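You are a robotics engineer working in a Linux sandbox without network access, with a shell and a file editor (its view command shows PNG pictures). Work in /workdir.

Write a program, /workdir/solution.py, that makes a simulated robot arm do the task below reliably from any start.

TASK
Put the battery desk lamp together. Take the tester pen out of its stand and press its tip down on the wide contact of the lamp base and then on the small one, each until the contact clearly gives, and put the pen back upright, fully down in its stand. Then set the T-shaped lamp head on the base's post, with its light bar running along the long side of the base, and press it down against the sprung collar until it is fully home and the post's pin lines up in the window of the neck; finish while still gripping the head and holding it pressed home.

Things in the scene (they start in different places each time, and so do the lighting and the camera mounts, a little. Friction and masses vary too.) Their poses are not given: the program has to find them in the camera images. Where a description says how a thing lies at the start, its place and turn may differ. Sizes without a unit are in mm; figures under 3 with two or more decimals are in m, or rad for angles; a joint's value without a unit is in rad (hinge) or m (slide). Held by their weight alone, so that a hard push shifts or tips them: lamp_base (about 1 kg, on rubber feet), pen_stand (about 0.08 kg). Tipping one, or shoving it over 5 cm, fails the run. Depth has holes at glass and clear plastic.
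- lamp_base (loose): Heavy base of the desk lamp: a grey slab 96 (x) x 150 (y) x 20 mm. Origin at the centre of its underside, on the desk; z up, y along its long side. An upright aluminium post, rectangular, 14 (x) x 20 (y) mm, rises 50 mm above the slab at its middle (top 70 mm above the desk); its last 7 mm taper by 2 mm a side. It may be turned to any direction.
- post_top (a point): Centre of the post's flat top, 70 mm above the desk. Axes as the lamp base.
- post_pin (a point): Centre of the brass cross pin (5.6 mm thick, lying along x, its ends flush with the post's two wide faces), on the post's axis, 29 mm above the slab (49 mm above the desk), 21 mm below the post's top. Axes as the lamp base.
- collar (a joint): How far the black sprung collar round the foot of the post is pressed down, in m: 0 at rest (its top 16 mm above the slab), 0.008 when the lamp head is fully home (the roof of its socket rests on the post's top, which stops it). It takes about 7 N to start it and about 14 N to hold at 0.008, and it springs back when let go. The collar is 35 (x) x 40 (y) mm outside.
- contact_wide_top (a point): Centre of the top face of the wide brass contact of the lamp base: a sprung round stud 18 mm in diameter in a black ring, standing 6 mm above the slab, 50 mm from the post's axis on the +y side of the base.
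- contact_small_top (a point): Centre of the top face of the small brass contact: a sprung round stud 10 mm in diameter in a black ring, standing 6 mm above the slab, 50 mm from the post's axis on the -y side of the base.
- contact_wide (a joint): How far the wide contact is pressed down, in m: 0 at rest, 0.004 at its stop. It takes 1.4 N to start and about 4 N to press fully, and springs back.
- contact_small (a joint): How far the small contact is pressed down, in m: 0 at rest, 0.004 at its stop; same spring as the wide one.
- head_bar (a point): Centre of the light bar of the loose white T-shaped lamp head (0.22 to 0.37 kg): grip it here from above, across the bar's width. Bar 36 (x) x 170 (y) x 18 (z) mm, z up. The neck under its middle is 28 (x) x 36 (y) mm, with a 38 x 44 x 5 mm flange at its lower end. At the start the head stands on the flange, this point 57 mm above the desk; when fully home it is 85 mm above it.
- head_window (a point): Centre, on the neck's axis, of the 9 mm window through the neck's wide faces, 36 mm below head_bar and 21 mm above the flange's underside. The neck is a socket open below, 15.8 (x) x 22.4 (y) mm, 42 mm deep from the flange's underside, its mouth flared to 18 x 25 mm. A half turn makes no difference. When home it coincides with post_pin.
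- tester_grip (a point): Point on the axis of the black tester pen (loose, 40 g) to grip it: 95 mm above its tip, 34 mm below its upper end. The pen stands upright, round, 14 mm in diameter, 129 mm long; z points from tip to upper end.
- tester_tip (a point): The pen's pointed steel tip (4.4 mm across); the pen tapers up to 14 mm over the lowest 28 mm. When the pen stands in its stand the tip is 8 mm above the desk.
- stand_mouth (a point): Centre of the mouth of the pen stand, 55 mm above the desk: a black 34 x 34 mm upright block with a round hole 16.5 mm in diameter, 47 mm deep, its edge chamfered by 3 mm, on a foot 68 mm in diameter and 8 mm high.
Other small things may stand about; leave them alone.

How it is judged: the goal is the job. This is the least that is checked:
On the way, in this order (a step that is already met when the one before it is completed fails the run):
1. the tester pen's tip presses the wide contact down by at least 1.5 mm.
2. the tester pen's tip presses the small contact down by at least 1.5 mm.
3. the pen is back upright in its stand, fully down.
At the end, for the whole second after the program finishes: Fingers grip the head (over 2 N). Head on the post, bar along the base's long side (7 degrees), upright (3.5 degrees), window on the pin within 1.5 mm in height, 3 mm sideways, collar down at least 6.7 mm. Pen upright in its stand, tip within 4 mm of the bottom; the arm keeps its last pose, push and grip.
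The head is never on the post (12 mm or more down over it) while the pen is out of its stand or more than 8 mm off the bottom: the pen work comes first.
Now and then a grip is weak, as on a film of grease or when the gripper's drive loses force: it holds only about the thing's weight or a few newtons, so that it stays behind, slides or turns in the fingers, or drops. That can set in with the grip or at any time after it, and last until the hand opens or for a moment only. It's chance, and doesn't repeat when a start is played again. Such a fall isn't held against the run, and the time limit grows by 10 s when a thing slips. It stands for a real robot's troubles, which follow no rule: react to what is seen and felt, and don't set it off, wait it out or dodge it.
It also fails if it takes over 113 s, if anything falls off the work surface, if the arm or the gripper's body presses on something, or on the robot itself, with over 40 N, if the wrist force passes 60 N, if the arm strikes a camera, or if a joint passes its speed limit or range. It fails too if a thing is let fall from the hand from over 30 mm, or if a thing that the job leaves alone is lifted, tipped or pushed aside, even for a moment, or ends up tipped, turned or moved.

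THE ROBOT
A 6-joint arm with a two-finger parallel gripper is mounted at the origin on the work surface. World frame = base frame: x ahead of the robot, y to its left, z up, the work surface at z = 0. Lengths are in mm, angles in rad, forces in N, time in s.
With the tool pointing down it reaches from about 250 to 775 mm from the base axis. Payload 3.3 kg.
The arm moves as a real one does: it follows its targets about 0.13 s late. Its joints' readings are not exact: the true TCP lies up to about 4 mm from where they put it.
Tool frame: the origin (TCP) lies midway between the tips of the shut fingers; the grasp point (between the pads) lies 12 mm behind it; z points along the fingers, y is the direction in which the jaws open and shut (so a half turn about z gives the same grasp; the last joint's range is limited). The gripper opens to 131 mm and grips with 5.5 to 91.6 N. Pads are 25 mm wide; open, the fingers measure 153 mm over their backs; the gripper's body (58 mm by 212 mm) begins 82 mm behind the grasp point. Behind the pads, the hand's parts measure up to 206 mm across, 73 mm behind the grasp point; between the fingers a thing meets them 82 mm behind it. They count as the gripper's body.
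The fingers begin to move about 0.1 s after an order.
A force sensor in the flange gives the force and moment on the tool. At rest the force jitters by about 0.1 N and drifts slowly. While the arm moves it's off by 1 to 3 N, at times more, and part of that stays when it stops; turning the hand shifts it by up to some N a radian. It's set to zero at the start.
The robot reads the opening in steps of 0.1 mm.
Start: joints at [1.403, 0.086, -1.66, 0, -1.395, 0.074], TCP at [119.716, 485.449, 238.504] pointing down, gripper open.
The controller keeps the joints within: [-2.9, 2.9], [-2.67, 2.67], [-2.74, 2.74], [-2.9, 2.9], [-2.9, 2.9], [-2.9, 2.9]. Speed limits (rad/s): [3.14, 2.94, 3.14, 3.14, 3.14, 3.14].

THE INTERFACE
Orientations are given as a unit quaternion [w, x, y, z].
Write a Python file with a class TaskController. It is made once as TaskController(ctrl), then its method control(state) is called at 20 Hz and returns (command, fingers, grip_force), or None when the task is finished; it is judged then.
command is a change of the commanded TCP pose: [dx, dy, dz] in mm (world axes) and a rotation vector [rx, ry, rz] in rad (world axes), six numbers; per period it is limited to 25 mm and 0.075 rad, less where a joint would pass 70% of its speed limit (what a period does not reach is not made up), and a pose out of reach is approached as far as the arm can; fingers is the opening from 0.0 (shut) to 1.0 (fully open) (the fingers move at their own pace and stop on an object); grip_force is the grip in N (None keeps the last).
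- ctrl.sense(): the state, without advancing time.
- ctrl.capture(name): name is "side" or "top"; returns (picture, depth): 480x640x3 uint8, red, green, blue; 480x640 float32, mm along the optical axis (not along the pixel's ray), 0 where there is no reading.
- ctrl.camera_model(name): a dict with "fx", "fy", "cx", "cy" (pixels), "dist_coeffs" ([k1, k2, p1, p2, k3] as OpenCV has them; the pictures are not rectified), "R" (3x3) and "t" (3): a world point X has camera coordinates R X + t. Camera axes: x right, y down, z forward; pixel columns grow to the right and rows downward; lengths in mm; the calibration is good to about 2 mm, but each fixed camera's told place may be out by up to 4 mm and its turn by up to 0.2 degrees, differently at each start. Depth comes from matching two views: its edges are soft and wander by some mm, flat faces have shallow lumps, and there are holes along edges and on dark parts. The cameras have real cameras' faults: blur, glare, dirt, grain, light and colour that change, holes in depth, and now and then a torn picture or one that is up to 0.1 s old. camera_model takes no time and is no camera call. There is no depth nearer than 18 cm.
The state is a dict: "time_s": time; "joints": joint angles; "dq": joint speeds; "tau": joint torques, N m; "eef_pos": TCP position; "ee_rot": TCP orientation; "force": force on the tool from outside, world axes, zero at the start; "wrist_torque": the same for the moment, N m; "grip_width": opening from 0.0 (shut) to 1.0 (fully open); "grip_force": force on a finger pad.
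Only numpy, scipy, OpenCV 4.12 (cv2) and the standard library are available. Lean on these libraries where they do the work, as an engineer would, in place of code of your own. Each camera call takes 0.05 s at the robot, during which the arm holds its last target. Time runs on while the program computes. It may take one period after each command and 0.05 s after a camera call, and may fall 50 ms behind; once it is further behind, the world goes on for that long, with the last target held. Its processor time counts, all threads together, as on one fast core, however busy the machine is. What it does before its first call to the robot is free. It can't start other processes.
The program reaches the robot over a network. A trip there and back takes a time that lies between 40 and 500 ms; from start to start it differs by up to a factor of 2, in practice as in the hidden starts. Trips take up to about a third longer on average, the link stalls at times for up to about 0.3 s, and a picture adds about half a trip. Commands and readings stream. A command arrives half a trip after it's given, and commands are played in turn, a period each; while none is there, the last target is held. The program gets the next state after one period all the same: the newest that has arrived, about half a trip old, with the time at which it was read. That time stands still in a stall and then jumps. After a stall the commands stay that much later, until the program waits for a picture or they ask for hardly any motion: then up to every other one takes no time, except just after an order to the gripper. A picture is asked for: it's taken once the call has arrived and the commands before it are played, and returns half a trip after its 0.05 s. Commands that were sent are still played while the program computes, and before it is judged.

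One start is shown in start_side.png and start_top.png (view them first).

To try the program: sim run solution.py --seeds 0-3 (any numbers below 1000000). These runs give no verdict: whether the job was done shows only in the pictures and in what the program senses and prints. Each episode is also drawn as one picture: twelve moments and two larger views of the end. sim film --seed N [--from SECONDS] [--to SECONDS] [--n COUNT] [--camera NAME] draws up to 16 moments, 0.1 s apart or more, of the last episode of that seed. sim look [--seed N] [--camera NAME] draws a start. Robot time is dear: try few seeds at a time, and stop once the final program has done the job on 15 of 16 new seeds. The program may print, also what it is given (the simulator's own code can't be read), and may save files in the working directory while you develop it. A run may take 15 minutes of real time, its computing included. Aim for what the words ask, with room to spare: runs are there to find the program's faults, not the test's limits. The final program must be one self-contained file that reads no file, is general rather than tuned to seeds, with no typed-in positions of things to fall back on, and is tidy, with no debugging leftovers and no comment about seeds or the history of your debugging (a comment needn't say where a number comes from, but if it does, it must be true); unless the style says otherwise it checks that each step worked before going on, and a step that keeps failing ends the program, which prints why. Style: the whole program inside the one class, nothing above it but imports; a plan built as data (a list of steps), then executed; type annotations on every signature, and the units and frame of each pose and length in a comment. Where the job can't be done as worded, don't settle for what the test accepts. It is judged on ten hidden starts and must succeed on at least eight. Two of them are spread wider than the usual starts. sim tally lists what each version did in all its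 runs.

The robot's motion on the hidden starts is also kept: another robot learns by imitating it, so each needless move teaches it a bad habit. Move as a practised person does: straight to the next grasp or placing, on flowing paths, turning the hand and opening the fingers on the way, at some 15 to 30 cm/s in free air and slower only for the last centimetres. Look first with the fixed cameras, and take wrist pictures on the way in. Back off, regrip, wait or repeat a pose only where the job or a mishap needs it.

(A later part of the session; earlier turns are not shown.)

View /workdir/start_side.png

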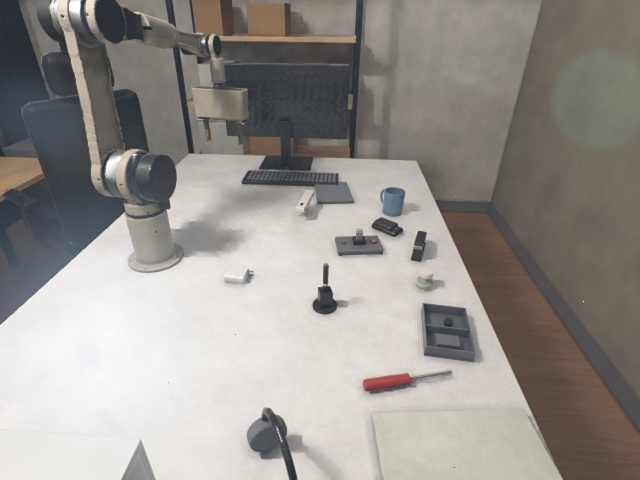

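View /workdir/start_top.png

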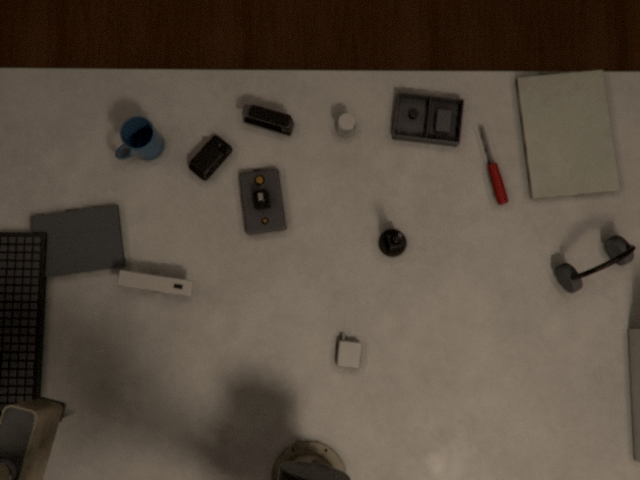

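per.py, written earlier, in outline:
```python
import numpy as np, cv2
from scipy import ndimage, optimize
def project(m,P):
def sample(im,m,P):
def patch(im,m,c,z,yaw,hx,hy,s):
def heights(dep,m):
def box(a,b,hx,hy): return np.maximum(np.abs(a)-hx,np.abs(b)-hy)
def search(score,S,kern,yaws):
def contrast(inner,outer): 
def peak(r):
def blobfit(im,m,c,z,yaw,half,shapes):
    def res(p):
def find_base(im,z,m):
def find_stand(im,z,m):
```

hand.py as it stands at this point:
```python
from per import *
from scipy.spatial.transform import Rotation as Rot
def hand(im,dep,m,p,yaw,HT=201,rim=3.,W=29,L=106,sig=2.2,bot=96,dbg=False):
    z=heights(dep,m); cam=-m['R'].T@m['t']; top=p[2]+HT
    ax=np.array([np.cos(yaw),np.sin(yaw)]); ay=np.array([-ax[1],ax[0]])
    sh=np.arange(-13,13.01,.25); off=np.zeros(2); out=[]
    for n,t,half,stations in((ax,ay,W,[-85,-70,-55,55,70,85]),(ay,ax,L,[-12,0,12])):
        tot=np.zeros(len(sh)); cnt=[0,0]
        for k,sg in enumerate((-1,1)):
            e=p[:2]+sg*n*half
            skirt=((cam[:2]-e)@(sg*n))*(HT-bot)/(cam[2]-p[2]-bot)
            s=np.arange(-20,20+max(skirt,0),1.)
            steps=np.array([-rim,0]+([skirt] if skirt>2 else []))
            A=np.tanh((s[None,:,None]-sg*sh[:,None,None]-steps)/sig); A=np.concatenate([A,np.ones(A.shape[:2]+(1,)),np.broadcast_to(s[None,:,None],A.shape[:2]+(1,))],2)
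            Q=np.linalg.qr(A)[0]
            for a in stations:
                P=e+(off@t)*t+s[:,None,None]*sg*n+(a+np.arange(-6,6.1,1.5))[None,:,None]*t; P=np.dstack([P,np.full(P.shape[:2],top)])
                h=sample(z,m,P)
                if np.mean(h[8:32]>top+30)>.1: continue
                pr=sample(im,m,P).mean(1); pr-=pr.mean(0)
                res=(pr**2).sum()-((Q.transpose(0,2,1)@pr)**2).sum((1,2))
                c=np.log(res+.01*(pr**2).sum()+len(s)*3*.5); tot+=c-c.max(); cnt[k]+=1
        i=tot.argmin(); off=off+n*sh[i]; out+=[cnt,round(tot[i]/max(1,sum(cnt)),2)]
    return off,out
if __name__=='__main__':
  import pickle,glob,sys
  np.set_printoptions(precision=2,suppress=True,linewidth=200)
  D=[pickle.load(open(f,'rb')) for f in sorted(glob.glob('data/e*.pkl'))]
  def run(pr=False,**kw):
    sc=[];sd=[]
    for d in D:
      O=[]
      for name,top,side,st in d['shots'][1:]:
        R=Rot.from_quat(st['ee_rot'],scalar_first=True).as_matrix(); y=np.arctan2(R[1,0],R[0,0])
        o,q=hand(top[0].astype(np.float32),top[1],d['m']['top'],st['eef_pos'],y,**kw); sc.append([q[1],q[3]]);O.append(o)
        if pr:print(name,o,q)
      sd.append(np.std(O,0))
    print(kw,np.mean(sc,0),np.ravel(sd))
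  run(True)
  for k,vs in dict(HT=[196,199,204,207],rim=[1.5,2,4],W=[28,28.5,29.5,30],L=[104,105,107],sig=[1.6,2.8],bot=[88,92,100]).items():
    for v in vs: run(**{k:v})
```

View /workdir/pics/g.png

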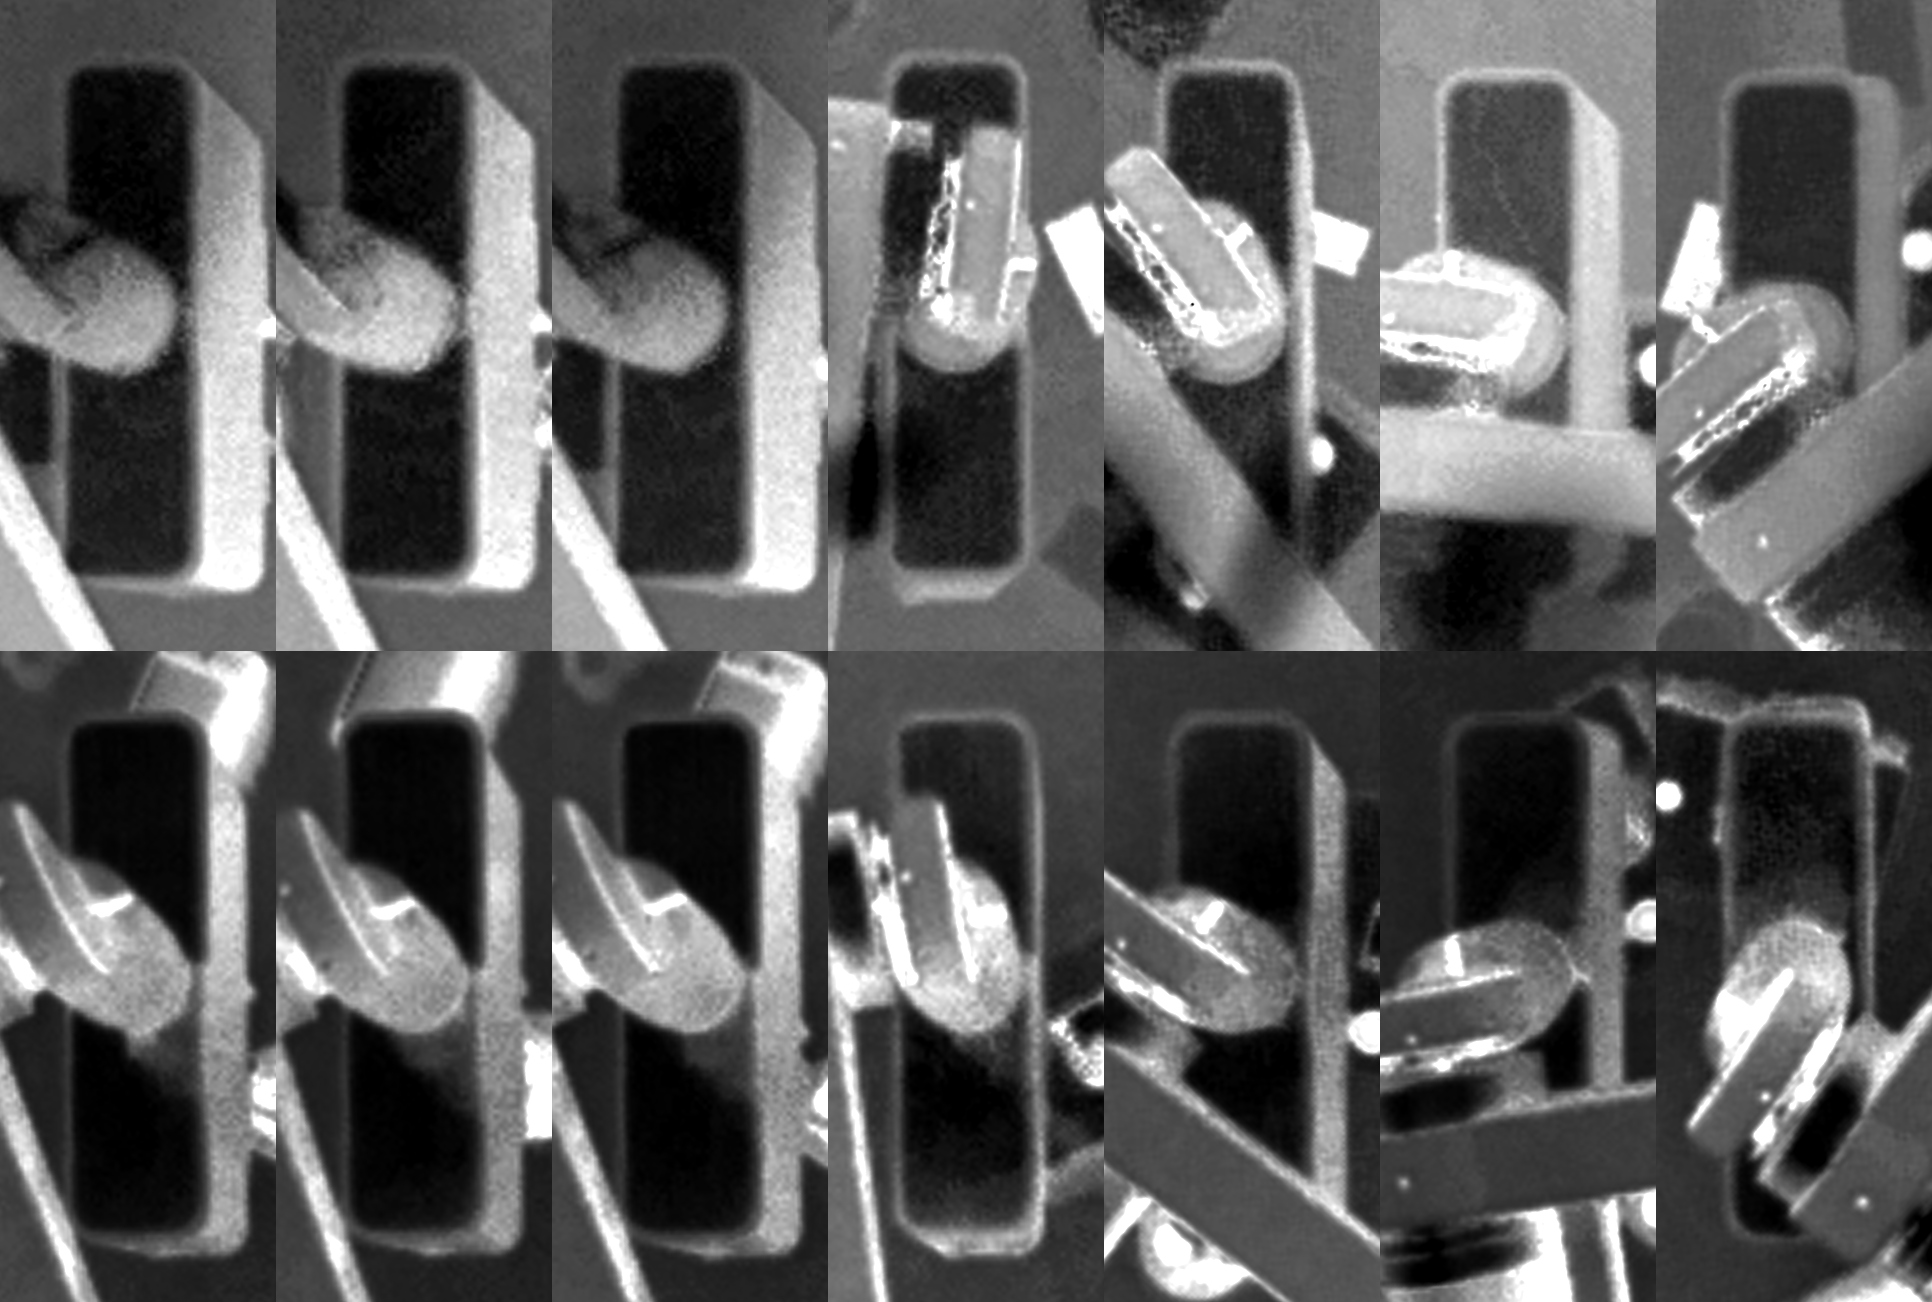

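```bash
cd /workdir; cat > hand.py <<'E'
from per import *
from scipy.spatial.transform import Rotation as Rot
def hand(im,dep,m,p,yaw,HT=201,W=25,L=101.5):
    top=p[2]+HT; s=.5
    x=patch(im,m,p,top,yaw,48,124,s); h=patch(heights(dep,m),m,p,top,yaw,48,124,s)
    a,b=np.mgrid[-48:48.1:s,-124:124.1:s]
    free=h<top+45
    core=free&(np.abs(a)<14)&(np.abs(b)>50)&(np.abs(b)<90)
    warm=x[...,0]+.5*x[...,1]; w=warm-np.median(warm[core]/(x[core][:,2]+1))*(x[...,2]+1)
    w=w/np.median(warm[core])
    off=np.zeros(2); sh=np.arange(-14,14.1,s); out=[]
    for it,ax in enumerate((0,1,0,1)):
        half=(W,L)[ax]; g=ndimage.gaussian_filter1d(ndimage.uniform_filter1d(w,15,axis=1-ax),1.5,axis=ax,order=1)/s
        t=((b-off[1])[0],(a-off[0])[:,0])[ax]; use=((np.abs(t)>40)&(np.abs(t)<88)) if ax==0 else np.abs(t)<14
        g=np.moveaxis(g,ax,0)[:,use]; fr=np.moveaxis(free,ax,0)[:,use]; mid=len(g)//2; prof=[];cnt=[]
        for sg in(-1,1):
            i=mid+np.round((sg*half+sh)/s).astype(int); ok=fr[mid+int(round((sg*half+off[ax])/s))]
            v=sg*g[i][:,ok]; cnt.append(ok.sum())
            prof.append((v/(np.abs(v).max(0)+.004)).sum(1)/max(ok.sum(),20))
        tot=prof[0]+prof[1]; k=tot.argmax(); off[ax]=sh[k]
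        if it>1:
            near=np.abs(sh-sh[k])<=2.5
            out.append((np.array([sh[near][q[near].argmax()] for q in prof]),np.array(cnt),np.array([q[k] for q in prof])))
    co,si=np.cos(yaw),np.sin(yaw)
    return np.array([co*off[0]-si*off[1],si*off[0]+co*off[1]]),out
if __name__=='__main__':
  import pickle,glob,sys
  np.set_printoptions(precision=2,suppress=True,linewidth=200)
  D=[pickle.load(open(f,'rb')) for f in sorted(glob.glob('data/e*.pkl'))]
  for d in D:
      for name,top,side,st in d['shots'][1:]:
        R=Rot.from_quat(st['ee_rot'],scalar_first=True).as_matrix(); y=np.arctan2(R[1,0],R[0,0])
        o,q=hand(top[0].astype(np.float32),top[1],d['m']['top'],st['eef_pos'],y)
        print(name,o,*q[0],'|',*q[1])
E
python3 hand.py
```

```text
penhover [1.5 3.5] [3.  3.5] [190 181] [0.81 0.82] | [-1.5 -1.5] [55 55] [0.73 0.89]
penopen [2.  3.5] [3. 4.] [190 183] [0.81 0.84] | [-2.5 -1.5] [55 55] [0.77 0.85]
pengrip [2.5 3. ] [2.5 3.5] [190 181] [0.81 0.81] | [-3. -2.] [55 55] [0.79 0.82]
penup [2.  3.5] [3.  3.5] [190 179] [0.8  0.83] | [-3.  -1.5] [55 55] [0.69 0.86]
wide [3.  3.5] [3.5 3.5] [135 110] [0.81 0.75] | [-3.5 -3. ] [55 55] [0.79 0.87]
press [3.  3.5] [3.5 3.5] [160 111] [0.63 0.69] | [-3.  -2.5] [55 55] [0.82 0.85]
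yaw [4.55 3.25] [5.5 5.5] [188  34] [0.73 0.89] | [-1.  -3.5] [55  0] [0.85 0.  ]
yaw [3.5 3.5] [3. 4.] [103  95] [0.84 0.82] | [3.5 1. ] [55  0] [0.85 0.  ]
yaw [3.6  4.19] [-1.   0.5] [95 95] [0.84 0.76] | [5.5 3. ] [55  0] [0.86 0.  ]
penhover [-0.5  1. ] [-0.5  1. ] [190 171] [0.76 0.84] | [0. 1.] [55 55] [0.83 0.81]
penopen [0.  0.5] [-1.   0.5] [190 170] [0.75 0.85] | [0.  0.5] [55 55] [0.87 0.74]
pengrip [-0.5  0.5] [-1.5  0.5] [190 168] [0.73 0.84] | [0.  0.5] [55 55] [0.85 0.78]
penup [-0.5  0.5] [-0.5  1. ] [190 170] [0.76 0.83] | [0.  0.5] [55 55] [0.88 0.83]
wide [0.5 0. ] [-1.   0.5] [190 119] [0.74 0.77] | [-0.5 -1. ] [55 55] [0.88 0.56]
press [-0.5 -0. ] [-1.  0.] [190 127] [0.71 0.8 ] | [0. 1.] [55 55] [0.86 0.71]
yaw [-0.36  0.35] [-2.   0.5] [176  95] [0.7 0.8] | [ 0.5 -2. ] [55  0] [0.86 0.  ]
yaw [-0.5  1. ] [-1.  -0.5] [101  95] [0.78 0.84] | [ 1.  -1.5] [55  0] [0.82 0.  ]
yaw [1.08 1.05] [ 0. -1.] [ 95 123] [0.69 0.61] | [1.  1.5] [55 20] [0.76 0.93]
```

```bash
cd /workdir; cat > solution.py <<'E'
from collections.abc import Callable, Generator
from typing import Any, NamedTuple

import cv2
import numpy as np
from scipy import ndimage, optimize
from scipy.spatial.transform import Rotation


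class TaskController:
    """Tests the lamp base's two contacts with the pen, then presses the lamp head home.

    Lengths are in mm, angles in rad, forces in N and times in s. Two frames are used:
      desk frame: the world frame as the top camera sees it; things are located in it.
      arm frame:  the world frame as the joint readings give it; the hand is commanded in it.
    They differ by a few mm, which is measured by finding the hand in the top picture.
    A pose is [x, y, z, yaw, tilt] of the TCP in the arm frame: yaw is the heading of the
    tool's x axis, tilt a turn about the jaw axis (0 = fingers straight down).
    """

    Motion = Generator[np.ndarray, None, Any]  # yields one command a period
    Route = list[tuple[np.ndarray, float]]  # (pose, speed in mm/s on the way to it)

    class Mishap(Exception):
        """A step did not have the effect it should."""

    class Step(NamedTuple):
        name: str
        action: Callable
        recovery: Callable | None  # run before the action is tried again

    class View(NamedTuple):
        camera: dict  # the camera's model
        colour: np.ndarray  # RGB picture
        height: np.ndarray  # mm above the desk, per pixel

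    PERIOD = 0.05  # s
    TRIES = 4
    TRAVEL, APPROACH, CREEP = 270.0, 130.0, 3.0  # mm/s
    TURN_RATE = 1.1  # rad/s
    STIFFNESS = 9.0  # N/mm, of the arm pushing down
    FULL_OPENING = 131.0  # mm

    # The hand's grey top plate, tool frame, mm: half sizes along x and y, height over the TCP.
    PLATE_HALF, PLATE_HEIGHT = (25.3, 101.8), 201.0

    # Heights above the desk, mm.
    SLAB_TOP, CONTACT_TOP, POST_TOP = 20.0, 26.0, 70.0
    HOLE_BOTTOM, STAND_MOUTH, PEN_TOP = 8.0, 55.0, 137.0
    BAR_TOP, FLANGE_ON_COLLAR, FLANGE_HOME = 66.0, 36.0, 28.0
    PEN_GRASP, HEAD_GRASP = 91.0, 43.0  # of the TCP

    CONTACT_OFFSET = 50.0  # mm from the post, along the base
    CONTACT_TRAVEL = 4.0  # mm
    SWITCH_OFFSET = 55.0  # mm from the bar's centre to the black switch on it
    PEN_WIDTH, BAR_WIDTH = 14.0, 36.0  # mm
    PEN_GRIP, HEAD_GRIP = 18.0, 45.0  # N

    # Search grid over the desk, desk frame, mm.
    GRID_CENTRE, GRID_HALF, GRID_STEP = (400.0, 0.0), (440.0, 720.0), 4.0

    def __init__(self, ctrl: Any) -> None:
        self.ctrl = ctrl
        self.state: dict = {}
        self.pose = np.zeros(5)  # last commanded pose
        self.opening = self.FULL_OPENING  # commanded, mm
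        self.grip = self.PEN_GRIP  # commanded, N
        self.held_width: float | None = None  # mm, of the thing that should be in the hand
        self.shift = np.zeros(2)  # desk frame minus arm frame, xy, mm
        self.base = np.zeros(3)  # x, y and heading towards the wide contact, desk frame
        self.stand = np.zeros(2)  # xy, desk frame
        self.head = np.zeros(3)  # x, y and heading of the bar, desk frame
        self.relief = np.zeros((1, 1))  # heights of things on the search grid, mm
        self.pen_home = np.zeros(5)  # pose in which the pen was gripped
        self.reach = 0.0  # arm frame z at which the held thing's low end meets the desk, mm
        self.in_hand = np.zeros(2)  # held thing's low end from the TCP, tool frame xy, mm
        self.plan = [
            self.Step("find the things", self._survey, None),
            self.Step("take the pen", self._take_pen, None),
            self.Step("press the wide contact", self._press_wide, None),
            self.Step("press the small contact", self._press_small, None),
            self.Step("put the pen back", self._stow_pen, None),
            self.Step("take the head", self._take_head, None),
            self.Step("press the head home", self._seat_head, None),
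        ]
        self.commands = self._execute()

    def control(self, state: dict) -> tuple[np.ndarray, float, float] | None:
        self.state = state
        command = next(self.commands, None)
        if command is None:
            return None
        return command, self.opening / self.FULL_OPENING, self.grip

    def _execute(self) -> Motion:
        self.pose = self._measured_pose()
        for step in self.plan:
            try:
                yield from step.action()
            except self.Mishap as mishap:
                print(f"{self.state['time_s']:.1f} s: could not {step.name}: {mishap}")
                yield from self._wait(0.5)
                self._view("top"); self._view("side")
                return
        print("The lamp is assembled.")

    # ------------------------------------------------------------------ steps

    def _survey(self) -> Motion:
        view = self._view("top")
        self.base = self._find_base(view)
        self.stand = self._find_stand(view)
        self.head = self._find_head(view)
        self.relief = self._grid_map(view, view.height, 50.0)
        yield from ()

    def _take_pen(self) -> Motion:
        self.opening, self.grip = 55.0, self.PEN_GRIP
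        hover = self._pose_over(self.stand, self.PEN_TOP + 18, 0.0)
        yield from self._move([(hover + [0, 0, 12, 0, 0], self.TRAVEL), (hover, self.APPROACH)])
        yield from self._wait(0.15)
        self._locate_hand(self._view("top"))
        self.opening = 40.0
        self.pen_home = self._pose_over(self.stand, self.PEN_GRASP, 0.0)
        yield from self._move([(self.pen_home + [0, 0, 25, 0, 0], self.APPROACH), (self.pen_home, self.APPROACH)])
        yield from self._close_on(self.PEN_WIDTH)
        self.reach = self.PEN_GRASP - self.HOLE_BOTTOM

    def _press_wide(self) -> Motion:
        spot = self._contact(1)
        yield from self._carry(self._pose_over(spot, self.reach + self.CONTACT_TOP + 22, 0.0), self.STAND_MOUTH + 8, 30)
        yield from self._wait(0.15)
        self._locate_hand(self._view("top"))
        self._view("side")
        yield from self._move([(self._pose_over(spot, self.reach + self.CONTACT_TOP + 3, 0.0), 60.0)])
        yield from self._press_contact()

    def _press_small(self) -> Motion:
        yield from self._carry(self._pose_over(self._contact(-1), self.reach + self.CONTACT_TOP + 4, 0.0), self.CONTACT_TOP + 25, 15)
        yield from self._press_contact()

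    def _press_contact(self) -> Motion:
        stop = self.reach + self.CONTACT_TOP - self.CONTACT_TRAVEL
        trace = yield from self._feel_down([(stop, 10.0)], stop - 4, 5.5)
        heights, forces = trace.T
        sprung = np.ptp(heights[forces > 1.2]) if np.any(forces > 1.2) else 0.0
        print('press', heights[-1] - stop, forces[-1], sprung)
        if forces.max() < 5.5:
            raise self.Mishap("the pen met no stop")
        if sprung < 2.5:
            raise self.Mishap("the contact did not give")

    def _stow_pen(self) -> Motion:
        bottom = self.reach + self.HOLE_BOTTOM
        above = self.pen_home.copy()
        above[2] = self.reach + self.STAND_MOUTH + 4
        yield from self._carry(above, self.CONTACT_TOP + 25, 15)
        trace = yield from self._feel_down([(bottom + 20, 40.0), (bottom + 4, 50.0), (bottom - 0.3, 15.0)], bottom - 6, 2.0)
        print('stow', trace[-1] - [bottom, 0])
        if abs(trace[-1, 0] - bottom) > 3:
            raise self.Mishap("the pen did not reach the bottom")
        yield from self._release(45.0)

    def _take_head(self) -> Motion:
        yaw = self._head_yaws()[0]
        grasp = self._pose_over(self.head[:2], self.HEAD_GRASP, yaw)
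        self.grip = self.HEAD_GRIP
        self.reach = 0.0
        route = self._arc(grasp, self.PEN_TOP + 10, self.BAR_TOP + 10 - self.HEAD_GRASP, 60.0)
        self.opening = 70.0
        yield from self._move(route)
        yield from self._close_on(self.BAR_WIDTH)
        self._locate_hand(self._view("top"))
        self.reach = self.HEAD_GRASP
        along = np.array([np.cos(yaw), np.sin(yaw)])
        self.in_hand = np.array([(self.head[:2] - self.shift - self.pose[:2]) @ along, 0.0])
        print('in hand', self.in_hand)

    def _seat_head(self) -> Motion:
        yaw = self._nearest_yaw(self.base[2], self.base[:2], self.pose[3])
        yield from self._carry(self._pose_over(self.base[:2], self.reach + self.POST_TOP + 15, yaw), 15.0, 5, radius=95.0)
        yield from self._wait(0.15)
        self._locate_hand(self._view("top"))
        self._view("side")
        yield from self._move([(self._pose_over(self.base[:2], self.reach + self.POST_TOP + 3, yaw), 50.0)])
        home = self.reach + self.FLANGE_HOME
        trace = yield from self._feel_down(
            [(home + 35, 9.0), (home + 29, 15.0), (home + 9, 35.0), (home - 1.5, 12.0)], home - 6, 22.0, give_way=True)
        print('seat', trace[-1] - [home, 0])
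        if abs(trace[-1, 0] - home) > 3:
            raise self.Mishap("the head did not go home")
        yield from self._wait(0.4)

    # ------------------------------------------------------------------ geometry

    def _contact(self, side: int) -> np.ndarray:
        """Desk frame xy of the wide (+1) or the small (-1) contact."""
        return self.base[:2] + side * self.CONTACT_OFFSET * self._axes(self.base[2])[0]

    @staticmethod
    def _axes(yaw: float) -> np.ndarray:
        """Rows: the unit vectors along and across a heading."""
        return np.array([[np.cos(yaw), np.sin(yaw)], [-np.sin(yaw), np.cos(yaw)]])

    @staticmethod
    def _orientation(pose: np.ndarray) -> Rotation:
        return Rotation.from_euler("ZYX", [pose[3], pose[4], np.pi])

    def _measured_pose(self) -> np.ndarray:
        yaw, tilt, _ = Rotation.from_quat(self.state["ee_rot"], scalar_first=True).as_euler("ZYX")
        yaw += 2 * np.pi * np.round((self.pose[3] - yaw) / (2 * np.pi))
        return np.array([*self.state["eef_pos"], yaw, tilt])

    def _pose_over(self, spot: np.ndarray, z: float, yaw: float) -> np.ndarray:
        """Pose at height z that has the held thing (or the TCP) over a desk frame xy."""
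        return np.array([*(spot - self.shift - self.in_hand @ self._axes(yaw)), z, yaw, 0.0])

    @staticmethod
    def _yaw_choices(heading: float, spot: np.ndarray) -> list[float]:
        """Yaws along a heading, either way round, that the last joint allows at a desk xy."""
        bearing = np.arctan2(spot[1], spot[0])
        return [yaw for yaw in heading + np.pi * np.arange(-4, 5) if abs(yaw - bearing) < 2.6]

    def _nearest_yaw(self, heading: float, spot: np.ndarray, near: float) -> float:
        choices = np.array(self._yaw_choices(heading, spot))
        return choices[np.abs(choices - near).argmin()]

    def _head_yaws(self) -> tuple[float, float]:
        """Yaws to take and to seat the head with the least turning."""
        options = [(abs(take - self.pose[3]) + abs(seat - take), take, seat)
                   for take in self._yaw_choices(self.head[2], self.head[:2])
                   for seat in self._yaw_choices(self.base[2], self.base[:2])]
        return min(options)[1:]

    # ------------------------------------------------------------------ motion

    def _command(self, pose: np.ndarray) -> np.ndarray:
        turn = (self._orientation(pose) * self._orientation(self.pose).inv()).as_rotvec()
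        command = np.concatenate([pose[:3] - self.pose[:3], turn])
        self.pose = pose.copy()
        return command

    def _width(self) -> float:
        return self.state["grip_width"] * self.FULL_OPENING

    def _check_grip(self) -> None:
        if self.held_width is not None and self._width() < self.held_width - 4:
            raise self.Mishap("the thing slipped out of the fingers")

    def _wait(self, seconds: float) -> Motion:
        for _ in range(round(seconds / self.PERIOD)):
            yield np.zeros(6)

    def _move(self, route: Route) -> Motion:
        """Follows a route without stopping at its corners, which are rounded off."""
        poses = np.array([self.pose] + [pose for pose, _ in route])
        legs = np.diff(poses, axis=0)
        durations = np.maximum(np.linalg.norm(legs[:, :3], axis=1) / [speed for _, speed in route],
                               np.linalg.norm(legs[:, 3:], axis=1) / self.TURN_RATE)
        knots = np.concatenate([[0.0], np.cumsum(durations + 1e-6)])
        window = np.hanning(10)[1:-1]
        times = np.arange(2 - len(window), knots[-1] / self.PERIOD + len(window)) * self.PERIOD
        path = [np.convolve(np.interp(times, knots, axis), window / window.sum(), "valid") for axis in poses.T]
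        for pose in np.transpose(path):
            yield self._command(pose)
            self._check_grip()

    def _arc(self, goal: np.ndarray, leave: float, arrive: float, radius: float) -> Route:
        """Route up to the height `leave`, over whatever is within `radius` of the way, and
        down its last `arrive` mm to the goal. Heights are those of the held thing's low end."""
        start = self.pose.copy()
        x, y = self._grid()
        way = goal[:2] - start[:2]
        offsets = np.dstack([x - start[0], y - start[1]])
        share = np.clip(offsets @ way / (way @ way + 1e-9), 0, 1)
        near = np.linalg.norm(offsets - share[..., None] * way, axis=2) < radius
        first, last = start.copy(), goal.copy()
        first[2] = max(start[2], self.reach + leave)
        last[2] += arrive
        cruise = max(self.reach + self.POST_TOP + 22, first[2], last[2])
        length = np.linalg.norm(way) + 1e-9
        rise = first + (last - first) * min(0.3, 0.6 * (cruise - first[2]) / length)
        fall = last + (first - last) * min(0.3, 0.6 * (cruise - last[2]) / length)
        rise[2] = fall[2] = cruise
        lift = start.copy()
        lift[2] = min(start[2] + 5, first[2])
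        return [(lift, 35.0), (first, self.APPROACH), (rise, 200.0), (fall, self.TRAVEL), (last, 200.0), (goal, 90.0)]

    def _carry(self, goal: np.ndarray, leave: float, arrive: float, radius: float = 30.0) -> Motion:
        yield from self._move(self._arc(goal, leave, arrive, radius))

    def _feel_down(self, legs: list[tuple[float, float]], floor: float, push: float, give_way: bool = False) -> Motion:
        """Lowers the hand through legs of (arm frame z, mm/s), then creeps on towards the z
        `floor`, until it pushes with `push` N. Returns rows of (z, upward force)."""
        yield from self._wait(0.25)
        rest = []
        for _ in range(3):
            rest.append(self.state["force"])
            yield np.zeros(6)
        rest = np.mean(rest, axis=0)
        trace = []
        while True:
            self._check_grip()
            force, position = self.state["force"] - rest, self.state["eef_pos"]
            trace.append((position[2], force[2]))
            pose = self.pose.copy()
            if force[2] > push:
                pose[2] = max(pose[2], position[2] - 0.4 - (push + 2) / self.STIFFNESS)
                yield self._command(pose)
                return np.array(trace)
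            if position[2] < floor + 0.8:
                return np.array(trace)
            level, speed = next((leg for leg in legs if pose[2] > leg[0] + 1e-6), (floor - 2, self.CREEP))
            pose[2] = max(level, pose[2] - speed * self.PERIOD)
            if give_way and np.linalg.norm(force[:2]) > 1.5:
                pose[:2] += 0.25 * (position[:2] - pose[:2])
            yield self._command(pose)

    def _close_on(self, width: float) -> Motion:
        """Shuts the fingers on a thing `width` mm wide."""
        self.opening = 0.0
        for _ in range(40):
            yield np.zeros(6)
            if self.state["grip_force"] > 0.7 * self.grip:
                break
        if abs(self._width() - width) > 3:
            raise self.Mishap(f"the fingers stopped at {self._width():.0f} mm, not {width:.0f} mm")
        self.held_width = width

    def _release(self, opening: float) -> Motion:
        width, self.held_width = self._width(), None
        self.opening = opening
        self.in_hand = np.zeros(2)
        for _ in range(30):
            yield np.zeros(6)
            if self._width() > width + 1:
                return
        raise self.Mishap("the fingers did not open")

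    # ------------------------------------------------------------------ vision

    def _view(self, name: str) -> View:
        picture, depth = self.ctrl.capture(name)
        self.state = self.ctrl.sense()
        camera = self.ctrl.camera_model(name)
        rows, columns = np.indices(depth.shape)
        up = camera["R"][:, 2]
        slope = (columns - camera["cx"]) / camera["fx"] * up[0] + (rows - camera["cy"]) / camera["fy"] * up[1] + up[2]
        height = (slope * depth - camera["t"] @ up).astype(np.float32)
        valid = (depth > 0).astype(np.float32)
        height -= np.median(height[(np.abs(height) < 25) & (depth > 0)])
        height = cv2.GaussianBlur(height * valid, (0, 0), 1.2) / (cv2.GaussianBlur(valid, (0, 0), 1.2) + 1e-6)
        return self.View(camera, picture.astype(np.float32), height)

    @staticmethod
    def _sample(view: View, image: np.ndarray, points: np.ndarray) -> np.ndarray:
        """Values of one of a view's images at a 2-D array of world points (mm)."""
        camera = view.camera
        local = points @ camera["R"].T + camera["t"]
        x, y = local[..., 0] / local[..., 2], local[..., 1] / local[..., 2]
        k1, k2, p1, p2, k3 = camera["dist_coeffs"]
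        r2 = x * x + y * y
        gain = 1 + r2 * (k1 + r2 * (k2 + r2 * k3))
        columns = camera["fx"] * (x * gain + 2 * p1 * x * y + p2 * (r2 + 2 * x * x)) + camera["cx"]
        rows = camera["fy"] * (y * gain + 2 * p2 * x * y + p1 * (r2 + 2 * y * y)) + camera["cy"]
        return cv2.remap(image, columns.astype(np.float32), rows.astype(np.float32), cv2.INTER_CUBIC,
                         borderMode=cv2.BORDER_REPLICATE)

    @staticmethod
    def _lattice(half: tuple[float, float], step: float) -> list[np.ndarray]:
        """Coordinates (mm) of a lattice about the origin."""
        return np.meshgrid(*(np.arange(-size, size + step / 2, step) for size in half), indexing="ij")

    def _patch(self, view: View, image: np.ndarray, centre: np.ndarray, z: float, yaw: float,
               half: tuple[float, float], step: float) -> np.ndarray:
        """An image mapped onto a level rectangle at height z; axis 0 runs along the yaw."""
        flat = np.dstack(self._lattice(half, step)) @ self._axes(yaw) + centre
        return self._sample(view, image, np.dstack([flat, np.full(flat.shape[:2], z)]))

    def _grid(self) -> tuple[np.ndarray, np.ndarray]:
        x, y = self._lattice(self.GRID_HALF, self.GRID_STEP)
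        return x + self.GRID_CENTRE[0], y + self.GRID_CENTRE[1]

    def _grid_map(self, view: View, image: np.ndarray, z: float) -> np.ndarray:
        return self._patch(view, image, np.array(self.GRID_CENTRE), z, 0.0, self.GRID_HALF, self.GRID_STEP)

    @staticmethod
    def _contrast(image: np.ndarray, distance: np.ndarray, border: float) -> np.ndarray:
        """Mean inside a shape (signed distance < 0) less the mean of its border, everywhere."""
        inside, around = distance < 0, (distance >= 0) & (distance < border)
        return cv2.filter2D(image.astype(np.float32), -1, inside / inside.sum() - around / around.sum())

    @staticmethod
    def _box(a: np.ndarray, b: np.ndarray, half: tuple[float, float], yaw: float = 0.0) -> np.ndarray:
        """Signed distance (mm) from a rectangle about the origin."""
        along, across = a * np.cos(yaw) + b * np.sin(yaw), b * np.cos(yaw) - a * np.sin(yaw)
        return np.maximum(np.abs(along) - half[0], np.abs(across) - half[1])

    def _best_in_reach(self, scores: np.ndarray, least: float, name: str) -> tuple[int, np.ndarray]:
        """Layer and desk frame xy of the best score in a stack of grid maps."""
        x, y = self._grid()
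        scores = np.where((np.hypot(x, y) > 220) & (np.hypot(x, y) < 800), scores, -np.inf)
        layer, row, column = np.unravel_index(scores.argmax(), scores.shape)
        if scores.max() < least:
            raise self.Mishap(f"the {name} is not to be seen")
        return layer, np.array([x[row, column], y[row, column]])

    def _fit_mark(self, view: View, guess: np.ndarray, z: float, yaw: float,
                  half: tuple[float, float], radii: tuple[float, ...]) -> np.ndarray:
        """Desk frame xy of a mark at height z: a rectangle of half sizes `half`, grown by each
        of `radii` into nested shapes whose colours are fitted along with the place."""
        window = (half[0] + radii[-1] + 5, half[1] + radii[-1] + 5)
        a, b = (axis.ravel() for axis in self._lattice(window, 1.0))
        pixels = self._patch(view, view.colour, guess, z, yaw, window, 1.0).reshape(-1, 3)

        def misfit(p: np.ndarray) -> np.ndarray:
            distance = np.hypot(np.maximum(np.abs(a - p[0]) - half[0], 0), np.maximum(np.abs(b - p[1]) - half[1], 0))
            basis = np.column_stack([np.ones_like(a), a, b] + [np.tanh((distance - r) / p[2]) for r in radii])
            return (basis @ np.linalg.solve(basis.T @ basis, basis.T @ pixels) - pixels).ravel()

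        fit = optimize.least_squares(misfit, [0.1, 0.1, 2.5], bounds=([-6, -6, 1.5], [6, 6, 6]), xtol=1e-3, ftol=1e-4)
        if 2 * fit.cost > 0.4 * pixels.var(axis=0).sum() * len(pixels):
            raise self.Mishap("a mark does not look as it should")
        return guess + fit.x[:2] @ self._axes(yaw)

    def _find_base(self, view: View) -> np.ndarray:
        """[x, y, heading of the wide contact], desk frame: the slab by height, then its studs."""
        height = self._grid_map(view, view.height, self.SLAB_TOP)
        a, b = self._lattice((108, 108), self.GRID_STEP)
        yaws = np.linspace(0, np.pi, 18, endpoint=False)
        slab = [self._contrast((height > 11) & (height < 70), self._box(a, b, (75, 48), yaw), 14) for yaw in yaws]
        post = self._contrast(np.clip((height - self.SLAB_TOP) / 25, 0, 1), np.hypot(a, b) - 14, 30)
        layer, centre = self._best_in_reach(np.array(slab) + 0.3 * post, 0.6, "base")

        brass = self._patch(view, view.colour, centre, self.CONTACT_TOP, 0.0, (80, 80), 1.0) @ [1.0, 0.3, -1.0]
        radius = np.hypot(*self._lattice((14, 14), 1.0))
        wide, small = self._contrast(brass, radius - 8, 6), self._contrast(brass, radius - 4.5, 5.5)
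        pairs = []
        for heading in (yaws[layer] + np.arange(-0.3, 0.3, 0.02)[:, None] + [0, np.pi]).ravel():
            i, j = np.round(self.CONTACT_OFFSET * self._axes(heading)[0]).astype(int)
            score = wide[65 + i:96 + i, 65 + j:96 + j] + small[65 - i:96 - i, 65 - j:96 - j]
            pairs.append((score.max(), *np.unravel_index(score.argmax(), score.shape), i, j))
        _, row, column, i, j = max(pairs)
        centre += [row - 15, column - 15]
        wide = self._fit_mark(view, centre + [i, j], self.CONTACT_TOP, 0.0, (0, 0), (9, 12))
        small = self._fit_mark(view, centre - [i, j], self.CONTACT_TOP, 0.0, (0, 0), (5, 8))
        if abs(np.linalg.norm(wide - small) - 2 * self.CONTACT_OFFSET) > 2:
            raise self.Mishap("the contacts are not as far apart as they should be")
        return np.array([*(wide + small) / 2, np.arctan2(*(wide - small)[::-1])])

    def _find_stand(self, view: View) -> np.ndarray:
        """Desk frame xy: a dark disc with something tall on it, then a circle fitted to its rim."""
        grey = view.colour.mean(axis=2)
        radius = np.hypot(*self._lattice((60, 60), self.GRID_STEP))
        dark = self._contrast(-np.log(self._grid_map(view, grey, 8.0).clip(0) + 8), radius - 33, 13)
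        tall = self._contrast(np.clip(self._grid_map(view, view.height, 55.0) / 55, 0, 1), radius - 18, 42)
        _, centre = self._best_in_reach((2 * dark.clip(0, 0.5) + tall)[None], 1.0, "pen stand")
        angles = np.linspace(0, 2 * np.pi, 72, endpoint=False)
        spokes = np.column_stack([np.cos(angles), np.sin(angles)])

        def misfit(circle: np.ndarray, rim: np.ndarray) -> np.ndarray:
            return np.linalg.norm(rim - circle[:2], axis=1) - circle[2]

        for radii in (np.arange(22, 46, 0.25), np.arange(29, 39, 0.25)):
            flat = centre + spokes[:, None] * radii[:, None]
            profiles = self._sample(view, grey, np.dstack([flat, np.full(flat.shape[:2], 5.0)]))
            edges = ndimage.gaussian_filter1d(profiles, 4, axis=1, order=1, mode="nearest").argmax(axis=1)
            fit = optimize.least_squares(misfit, [*centre, 34.0], loss="cauchy", f_scale=0.5,
                                         args=(centre + spokes * radii[edges, None],))
            centre = fit.x[:2]
        if abs(fit.x[2] - 34) > 2 or np.mean(np.abs(fit.fun) < 1) < 0.5:
            raise self.Mishap("the pen stand's foot is not clear")
        return centre

    def _find_head(self, view: View) -> np.ndarray:
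        """[x, y, heading], desk frame: the bar by height, then its switch and its long edges."""
        height = self._grid_map(view, view.height, self.BAR_TOP)
        a, b = self._lattice((108, 108), self.GRID_STEP)
        yaws = np.linspace(0, np.pi, 36, endpoint=False)
        bar = [self._contrast((height > 42) & (height < 85), self._box(a, b, (85, 18), yaw), 14) for yaw in yaws]
        layer, centre = self._best_in_reach(np.array(bar), 0.45, "lamp head")
        yaw = yaws[layer]

        grey = self._patch(view, view.colour.mean(axis=2), centre, self.BAR_TOP, yaw, (85, 20), 1.0)
        dark = self._contrast(-grey, self._box(*self._lattice((16, 12), 1.0), (9, 4.5)), 6)
        a, b = self._lattice((85, 20), 1.0)
        best = np.where((np.abs(np.abs(a) - self.SWITCH_OFFSET) < 20) & (np.abs(b) < 13), dark, -np.inf).argmax()
        switch = centre + np.array([a.flat[best], b.flat[best]]) @ self._axes(yaw)
        yaw += np.pi * (a.flat[best] < 0)
        switch = self._fit_mark(view, switch, self.BAR_TOP, yaw, (8, 3), (2,))

        yaws = yaw + np.arange(-0.15, 0.15, 0.004)
        centres = [switch - self.SWITCH_OFFSET * self._axes(yaw)[0] for yaw in yaws]
        sharpness = []
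        for centre, yaw in zip(centres, yaws):
            strip = self._patch(view, view.colour, centre, self.BAR_TOP, yaw, (80, 20), 2.0)
            sharpness.append(np.sqrt(np.linalg.norm(strip[:, [2, -1]] - strip[:, [0, -3]], axis=2)).mean())
        best = ndimage.gaussian_filter1d(sharpness, 2).argmax()
        return np.array([*centres[best], yaws[best]])

    def _locate_hand(self, view: View) -> None:
        """Measures the shift between the frames from the hand's grey plate in its beige rim."""
        pose, half, step = self._measured_pose(), (48.0, 124.0), 0.5
        z = pose[2] + self.PLATE_HEIGHT
        colour = self._patch(view, view.colour, pose[:2], z, pose[3], half, step)
        unhidden = self._patch(view, view.height, pose[:2], z, pose[3], half, step) < z + 45
        a, b = self._lattice(half, step)
        plate = unhidden & (np.abs(a) < 14) & (np.abs(b) > 50) & (np.abs(b) < 90)
        warm, cool = colour[..., 0] + 0.5 * colour[..., 1], colour[..., 2] + 1
        beige = (warm - np.median(warm[plate] / cool[plate]) * cool) / np.median(warm[plate])
        offset, shifts = np.zeros(2), np.arange(-14, 14.1, step)
        quality = np.zeros(2)
        for axis in (0, 1, 0, 1):
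            along = np.abs((b[0] - offset[1], a[:, 0] - offset[0])[axis])
            straight = (along > 40) & (along < 88) if axis == 0 else along < 14
            slope = ndimage.gaussian_filter1d(ndimage.uniform_filter1d(beige, 15, axis=1 - axis), 1.5, axis=axis, order=1)
            slope, seen = (np.moveaxis(image, axis, 0)[:, straight] for image in (slope, unhidden))
            score = np.zeros(len(shifts))
            for side in (-1, 1):
                edge = len(slope) // 2 + side * round(self.PLATE_HALF[axis] / step)
                rise = side * slope[edge + np.round(shifts / step).astype(int)][:, seen[edge + round(offset[axis] / step)]]
                score += (rise / (np.abs(rise).max(axis=0) + 0.002)).sum(axis=1) / max(rise.shape[1], 30)
            peak = (score > 0.8 * score.max()) & (np.abs(shifts - shifts[score.argmax()]) < 2)
            offset[axis] = np.average(shifts[peak], weights=score[peak] - 0.8 * score.max())
            quality[axis] = score.max()
        self.shift = offset @ self._axes(pose[3])
        print('hand', self.shift.round(2), quality.round(2), (pose - self.pose).round(2))
E
cat > wrap.py <<'E'

import pickle as _pk, time as _tm
_Base=TaskController
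class _Spy:
    def __init__(s,c,o): s.c=c; s.o=o
    def __getattr__(s,n): return getattr(s.c,n)
    def capture(s,n):
        r=s.c.capture(n); o=s.o
        o.shots.append(dict(name=n,im=r[0],dep=r[1],st=s.c.sense(),i=len(o.log),vars={k:np.copy(v) for k,v in vars(o).items() if isinstance(v,(float,np.ndarray)) and np.size(v)<10})); return r
class TaskController(_Base):
    def __init__(s,c):
        s.log=[]; s.shots=[]; super().__init__(_Spy(c,s)); s.id=_tm.time_ns()//1000%10**11
    def _dump(s):
        _pk.dump(dict(log=s.log,shots=s.shots,m={n:s.ctrl.camera_model(n) for n in('top','side')}),open('data/r%d.pkl'%s.id,'wb')); print('log',s.id)
    def control(s,st):
        try: r=super().control(st)
        except Exception:
            s._dump(); raise
        g=s.commands; names=[]
        while g is not None and hasattr(g,'gi_code'): names.append(g.gi_code.co_name); g=g.gi_yieldfrom
        s.log.append((st,s.pose.copy(),s.opening,'>'.join(n[1:] for n in names[1:])))
        if r is None: s._dump()
        return r
E
cat > go.sh <<'E'
cat solution.py wrap.py > dev.py; sim run dev.py --seeds $1 2>&1 | grep -v "drawn, picture" | tee -a runs.txt
E
cat > tr.py <<'E'
import pickle,sys,numpy as np
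np.set_printoptions(precision=2,suppress=True,linewidth=200,floatmode='fixed')
d=pickle.load(open(f'data/r{sys.argv[1]}.pkl','rb'))
if len(sys.argv)==2:
    last=None
    for st,p,o,n in d['log']:
        if n!=last: print(round(st['time_s'],2),n,p); last=n
else:
    for st,p,o,n in d['log'][::int(sys.argv[4]) if len(sys.argv)>4 else 1]:
        if float(sys.argv[2])<=st['time_s']<=float(sys.argv[3]): print('%.2f'%st['time_s'],n[-22:],p[:3],st['eef_pos'],st['force'],st['wrist_torque'],'%.1f %.1f'%(st['grip_width']*131,st['grip_force']))
E
bash go.sh 0-3
```

```text
seed 0: ran (33.62 s, 0.99 s of it while the program computed)
  peaks (forces smoothed over 0.04 s; joint_speed as a share of its limit): {'wrist_N': 12.34, 'joint_speed': 0.33}
  printed:
    hand [2.5  2.82] [1.7  0.85] [-0.64  0.79  1.24  0.   -0.  ]
    hand [3.29 4.44] [1.66 0.94] [ 0.41  0.38  1.06  0.   -0.  ]
    press 0.7234913974832722 7.3960126478365735 3.9816914531548235
    press 0.7028670971843951 7.097719718392704 3.49170795686193
    stow [0.47666651 6.0603726 ]
    hand [3.42 3.56] [1.52 0.82] [ 0.53 -0.    1.02  0.   -0.  ]
    in hand [0.62330391 0.        ]
    hand [2.39 2.85] [1.35 1.68] [-0.7  -0.45  0.96 -0.   -0.  ]
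    seat [-5.36707084 13.99179457]
    31.2 s: could not press the head home: the head did not go home
    log 24019628972
seed 1: ran (8.47 s, 0.5 s of it while the program computed)
  peaks (forces smoothed over 0.04 s; joint_speed as a share of its limit): {'wrist_N': 1.81, 'joint_speed': 0.18}
  printed:
    hand [-5.44  8.63] [1.61 0.82] [-0.49  0.81  1.41  0.   -0.  ]
    6.0 s: could not press the wide contact: the thing slipped out of the fingers
    log 24019521275
seed 2: ran (31.71 s, 0.6 s of it while the program computed)
  peaks (forces smoothed over 0.04 s; joint_speed as a share of its limit): {'wrist_N': 23.77, 'joint_speed': 0.33}
  printed:
    hand [2.78 3.32] [1.54 0.87] [-0.81  0.67  0.84  0.   -0.  ]
    hand [4.48 4.99] [1.27 1.28] [ 0.43  0.35  1.27  0.   -0.  ]
    press 0.9400413540618615 6.582068938177713 4.0936535008418815
    press 0.8813437471252854 6.3207423919790875 4.037820351642168
    stow [0.54982514 5.12869111]
    hand [2.7  3.43] [0.98 0.68] [ 0.54  0.12  1.04  0.   -0.  ]
    in hand [2.30352638 0.        ]
    hand [3.43 1.24] [1.44 0.72] [-0.35 -0.34  1.22 -0.   -0.  ]
    seat [ 1.41257465 22.66474828]
    The lamp is assembled.
    log 24019521400
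seed 3: ran (32.11 s, 0.56 s of it while the program computed)
  peaks (forces smoothed over 0.04 s; joint_speed as a share of its limit): {'wrist_N': 25.48, 'joint_speed': 0.28}
  printed:
    hand [-1.62  0.7 ] [1.58 0.84] [-0.41  0.88  1.2   0.   -0.  ]
    hand [-0.78  1.25] [1.57 0.8 ] [ 0.24  0.57  0.84  0.   -0.  ]
    press 0.8538109842583026 5.911714989282245 4.144615598735214
    press 0.8895230727270018 6.613253511750634 4.004266312152069
    stow [0.59318145 5.20084595]
    hand [0.5  0.26] [0.57 0.85] [ 0.54 -0.09  1.05  0.   -0.  ]
    in hand [-0.14035847  0.        ]
    hand [0.32 0.34] [1.32 1.72] [-0.26 -0.07  0.89 -0.   -0.  ]
    seat [ 1.28470825 26.21918088]
    The lamp is assembled.
    log 24019521456
4 run
```

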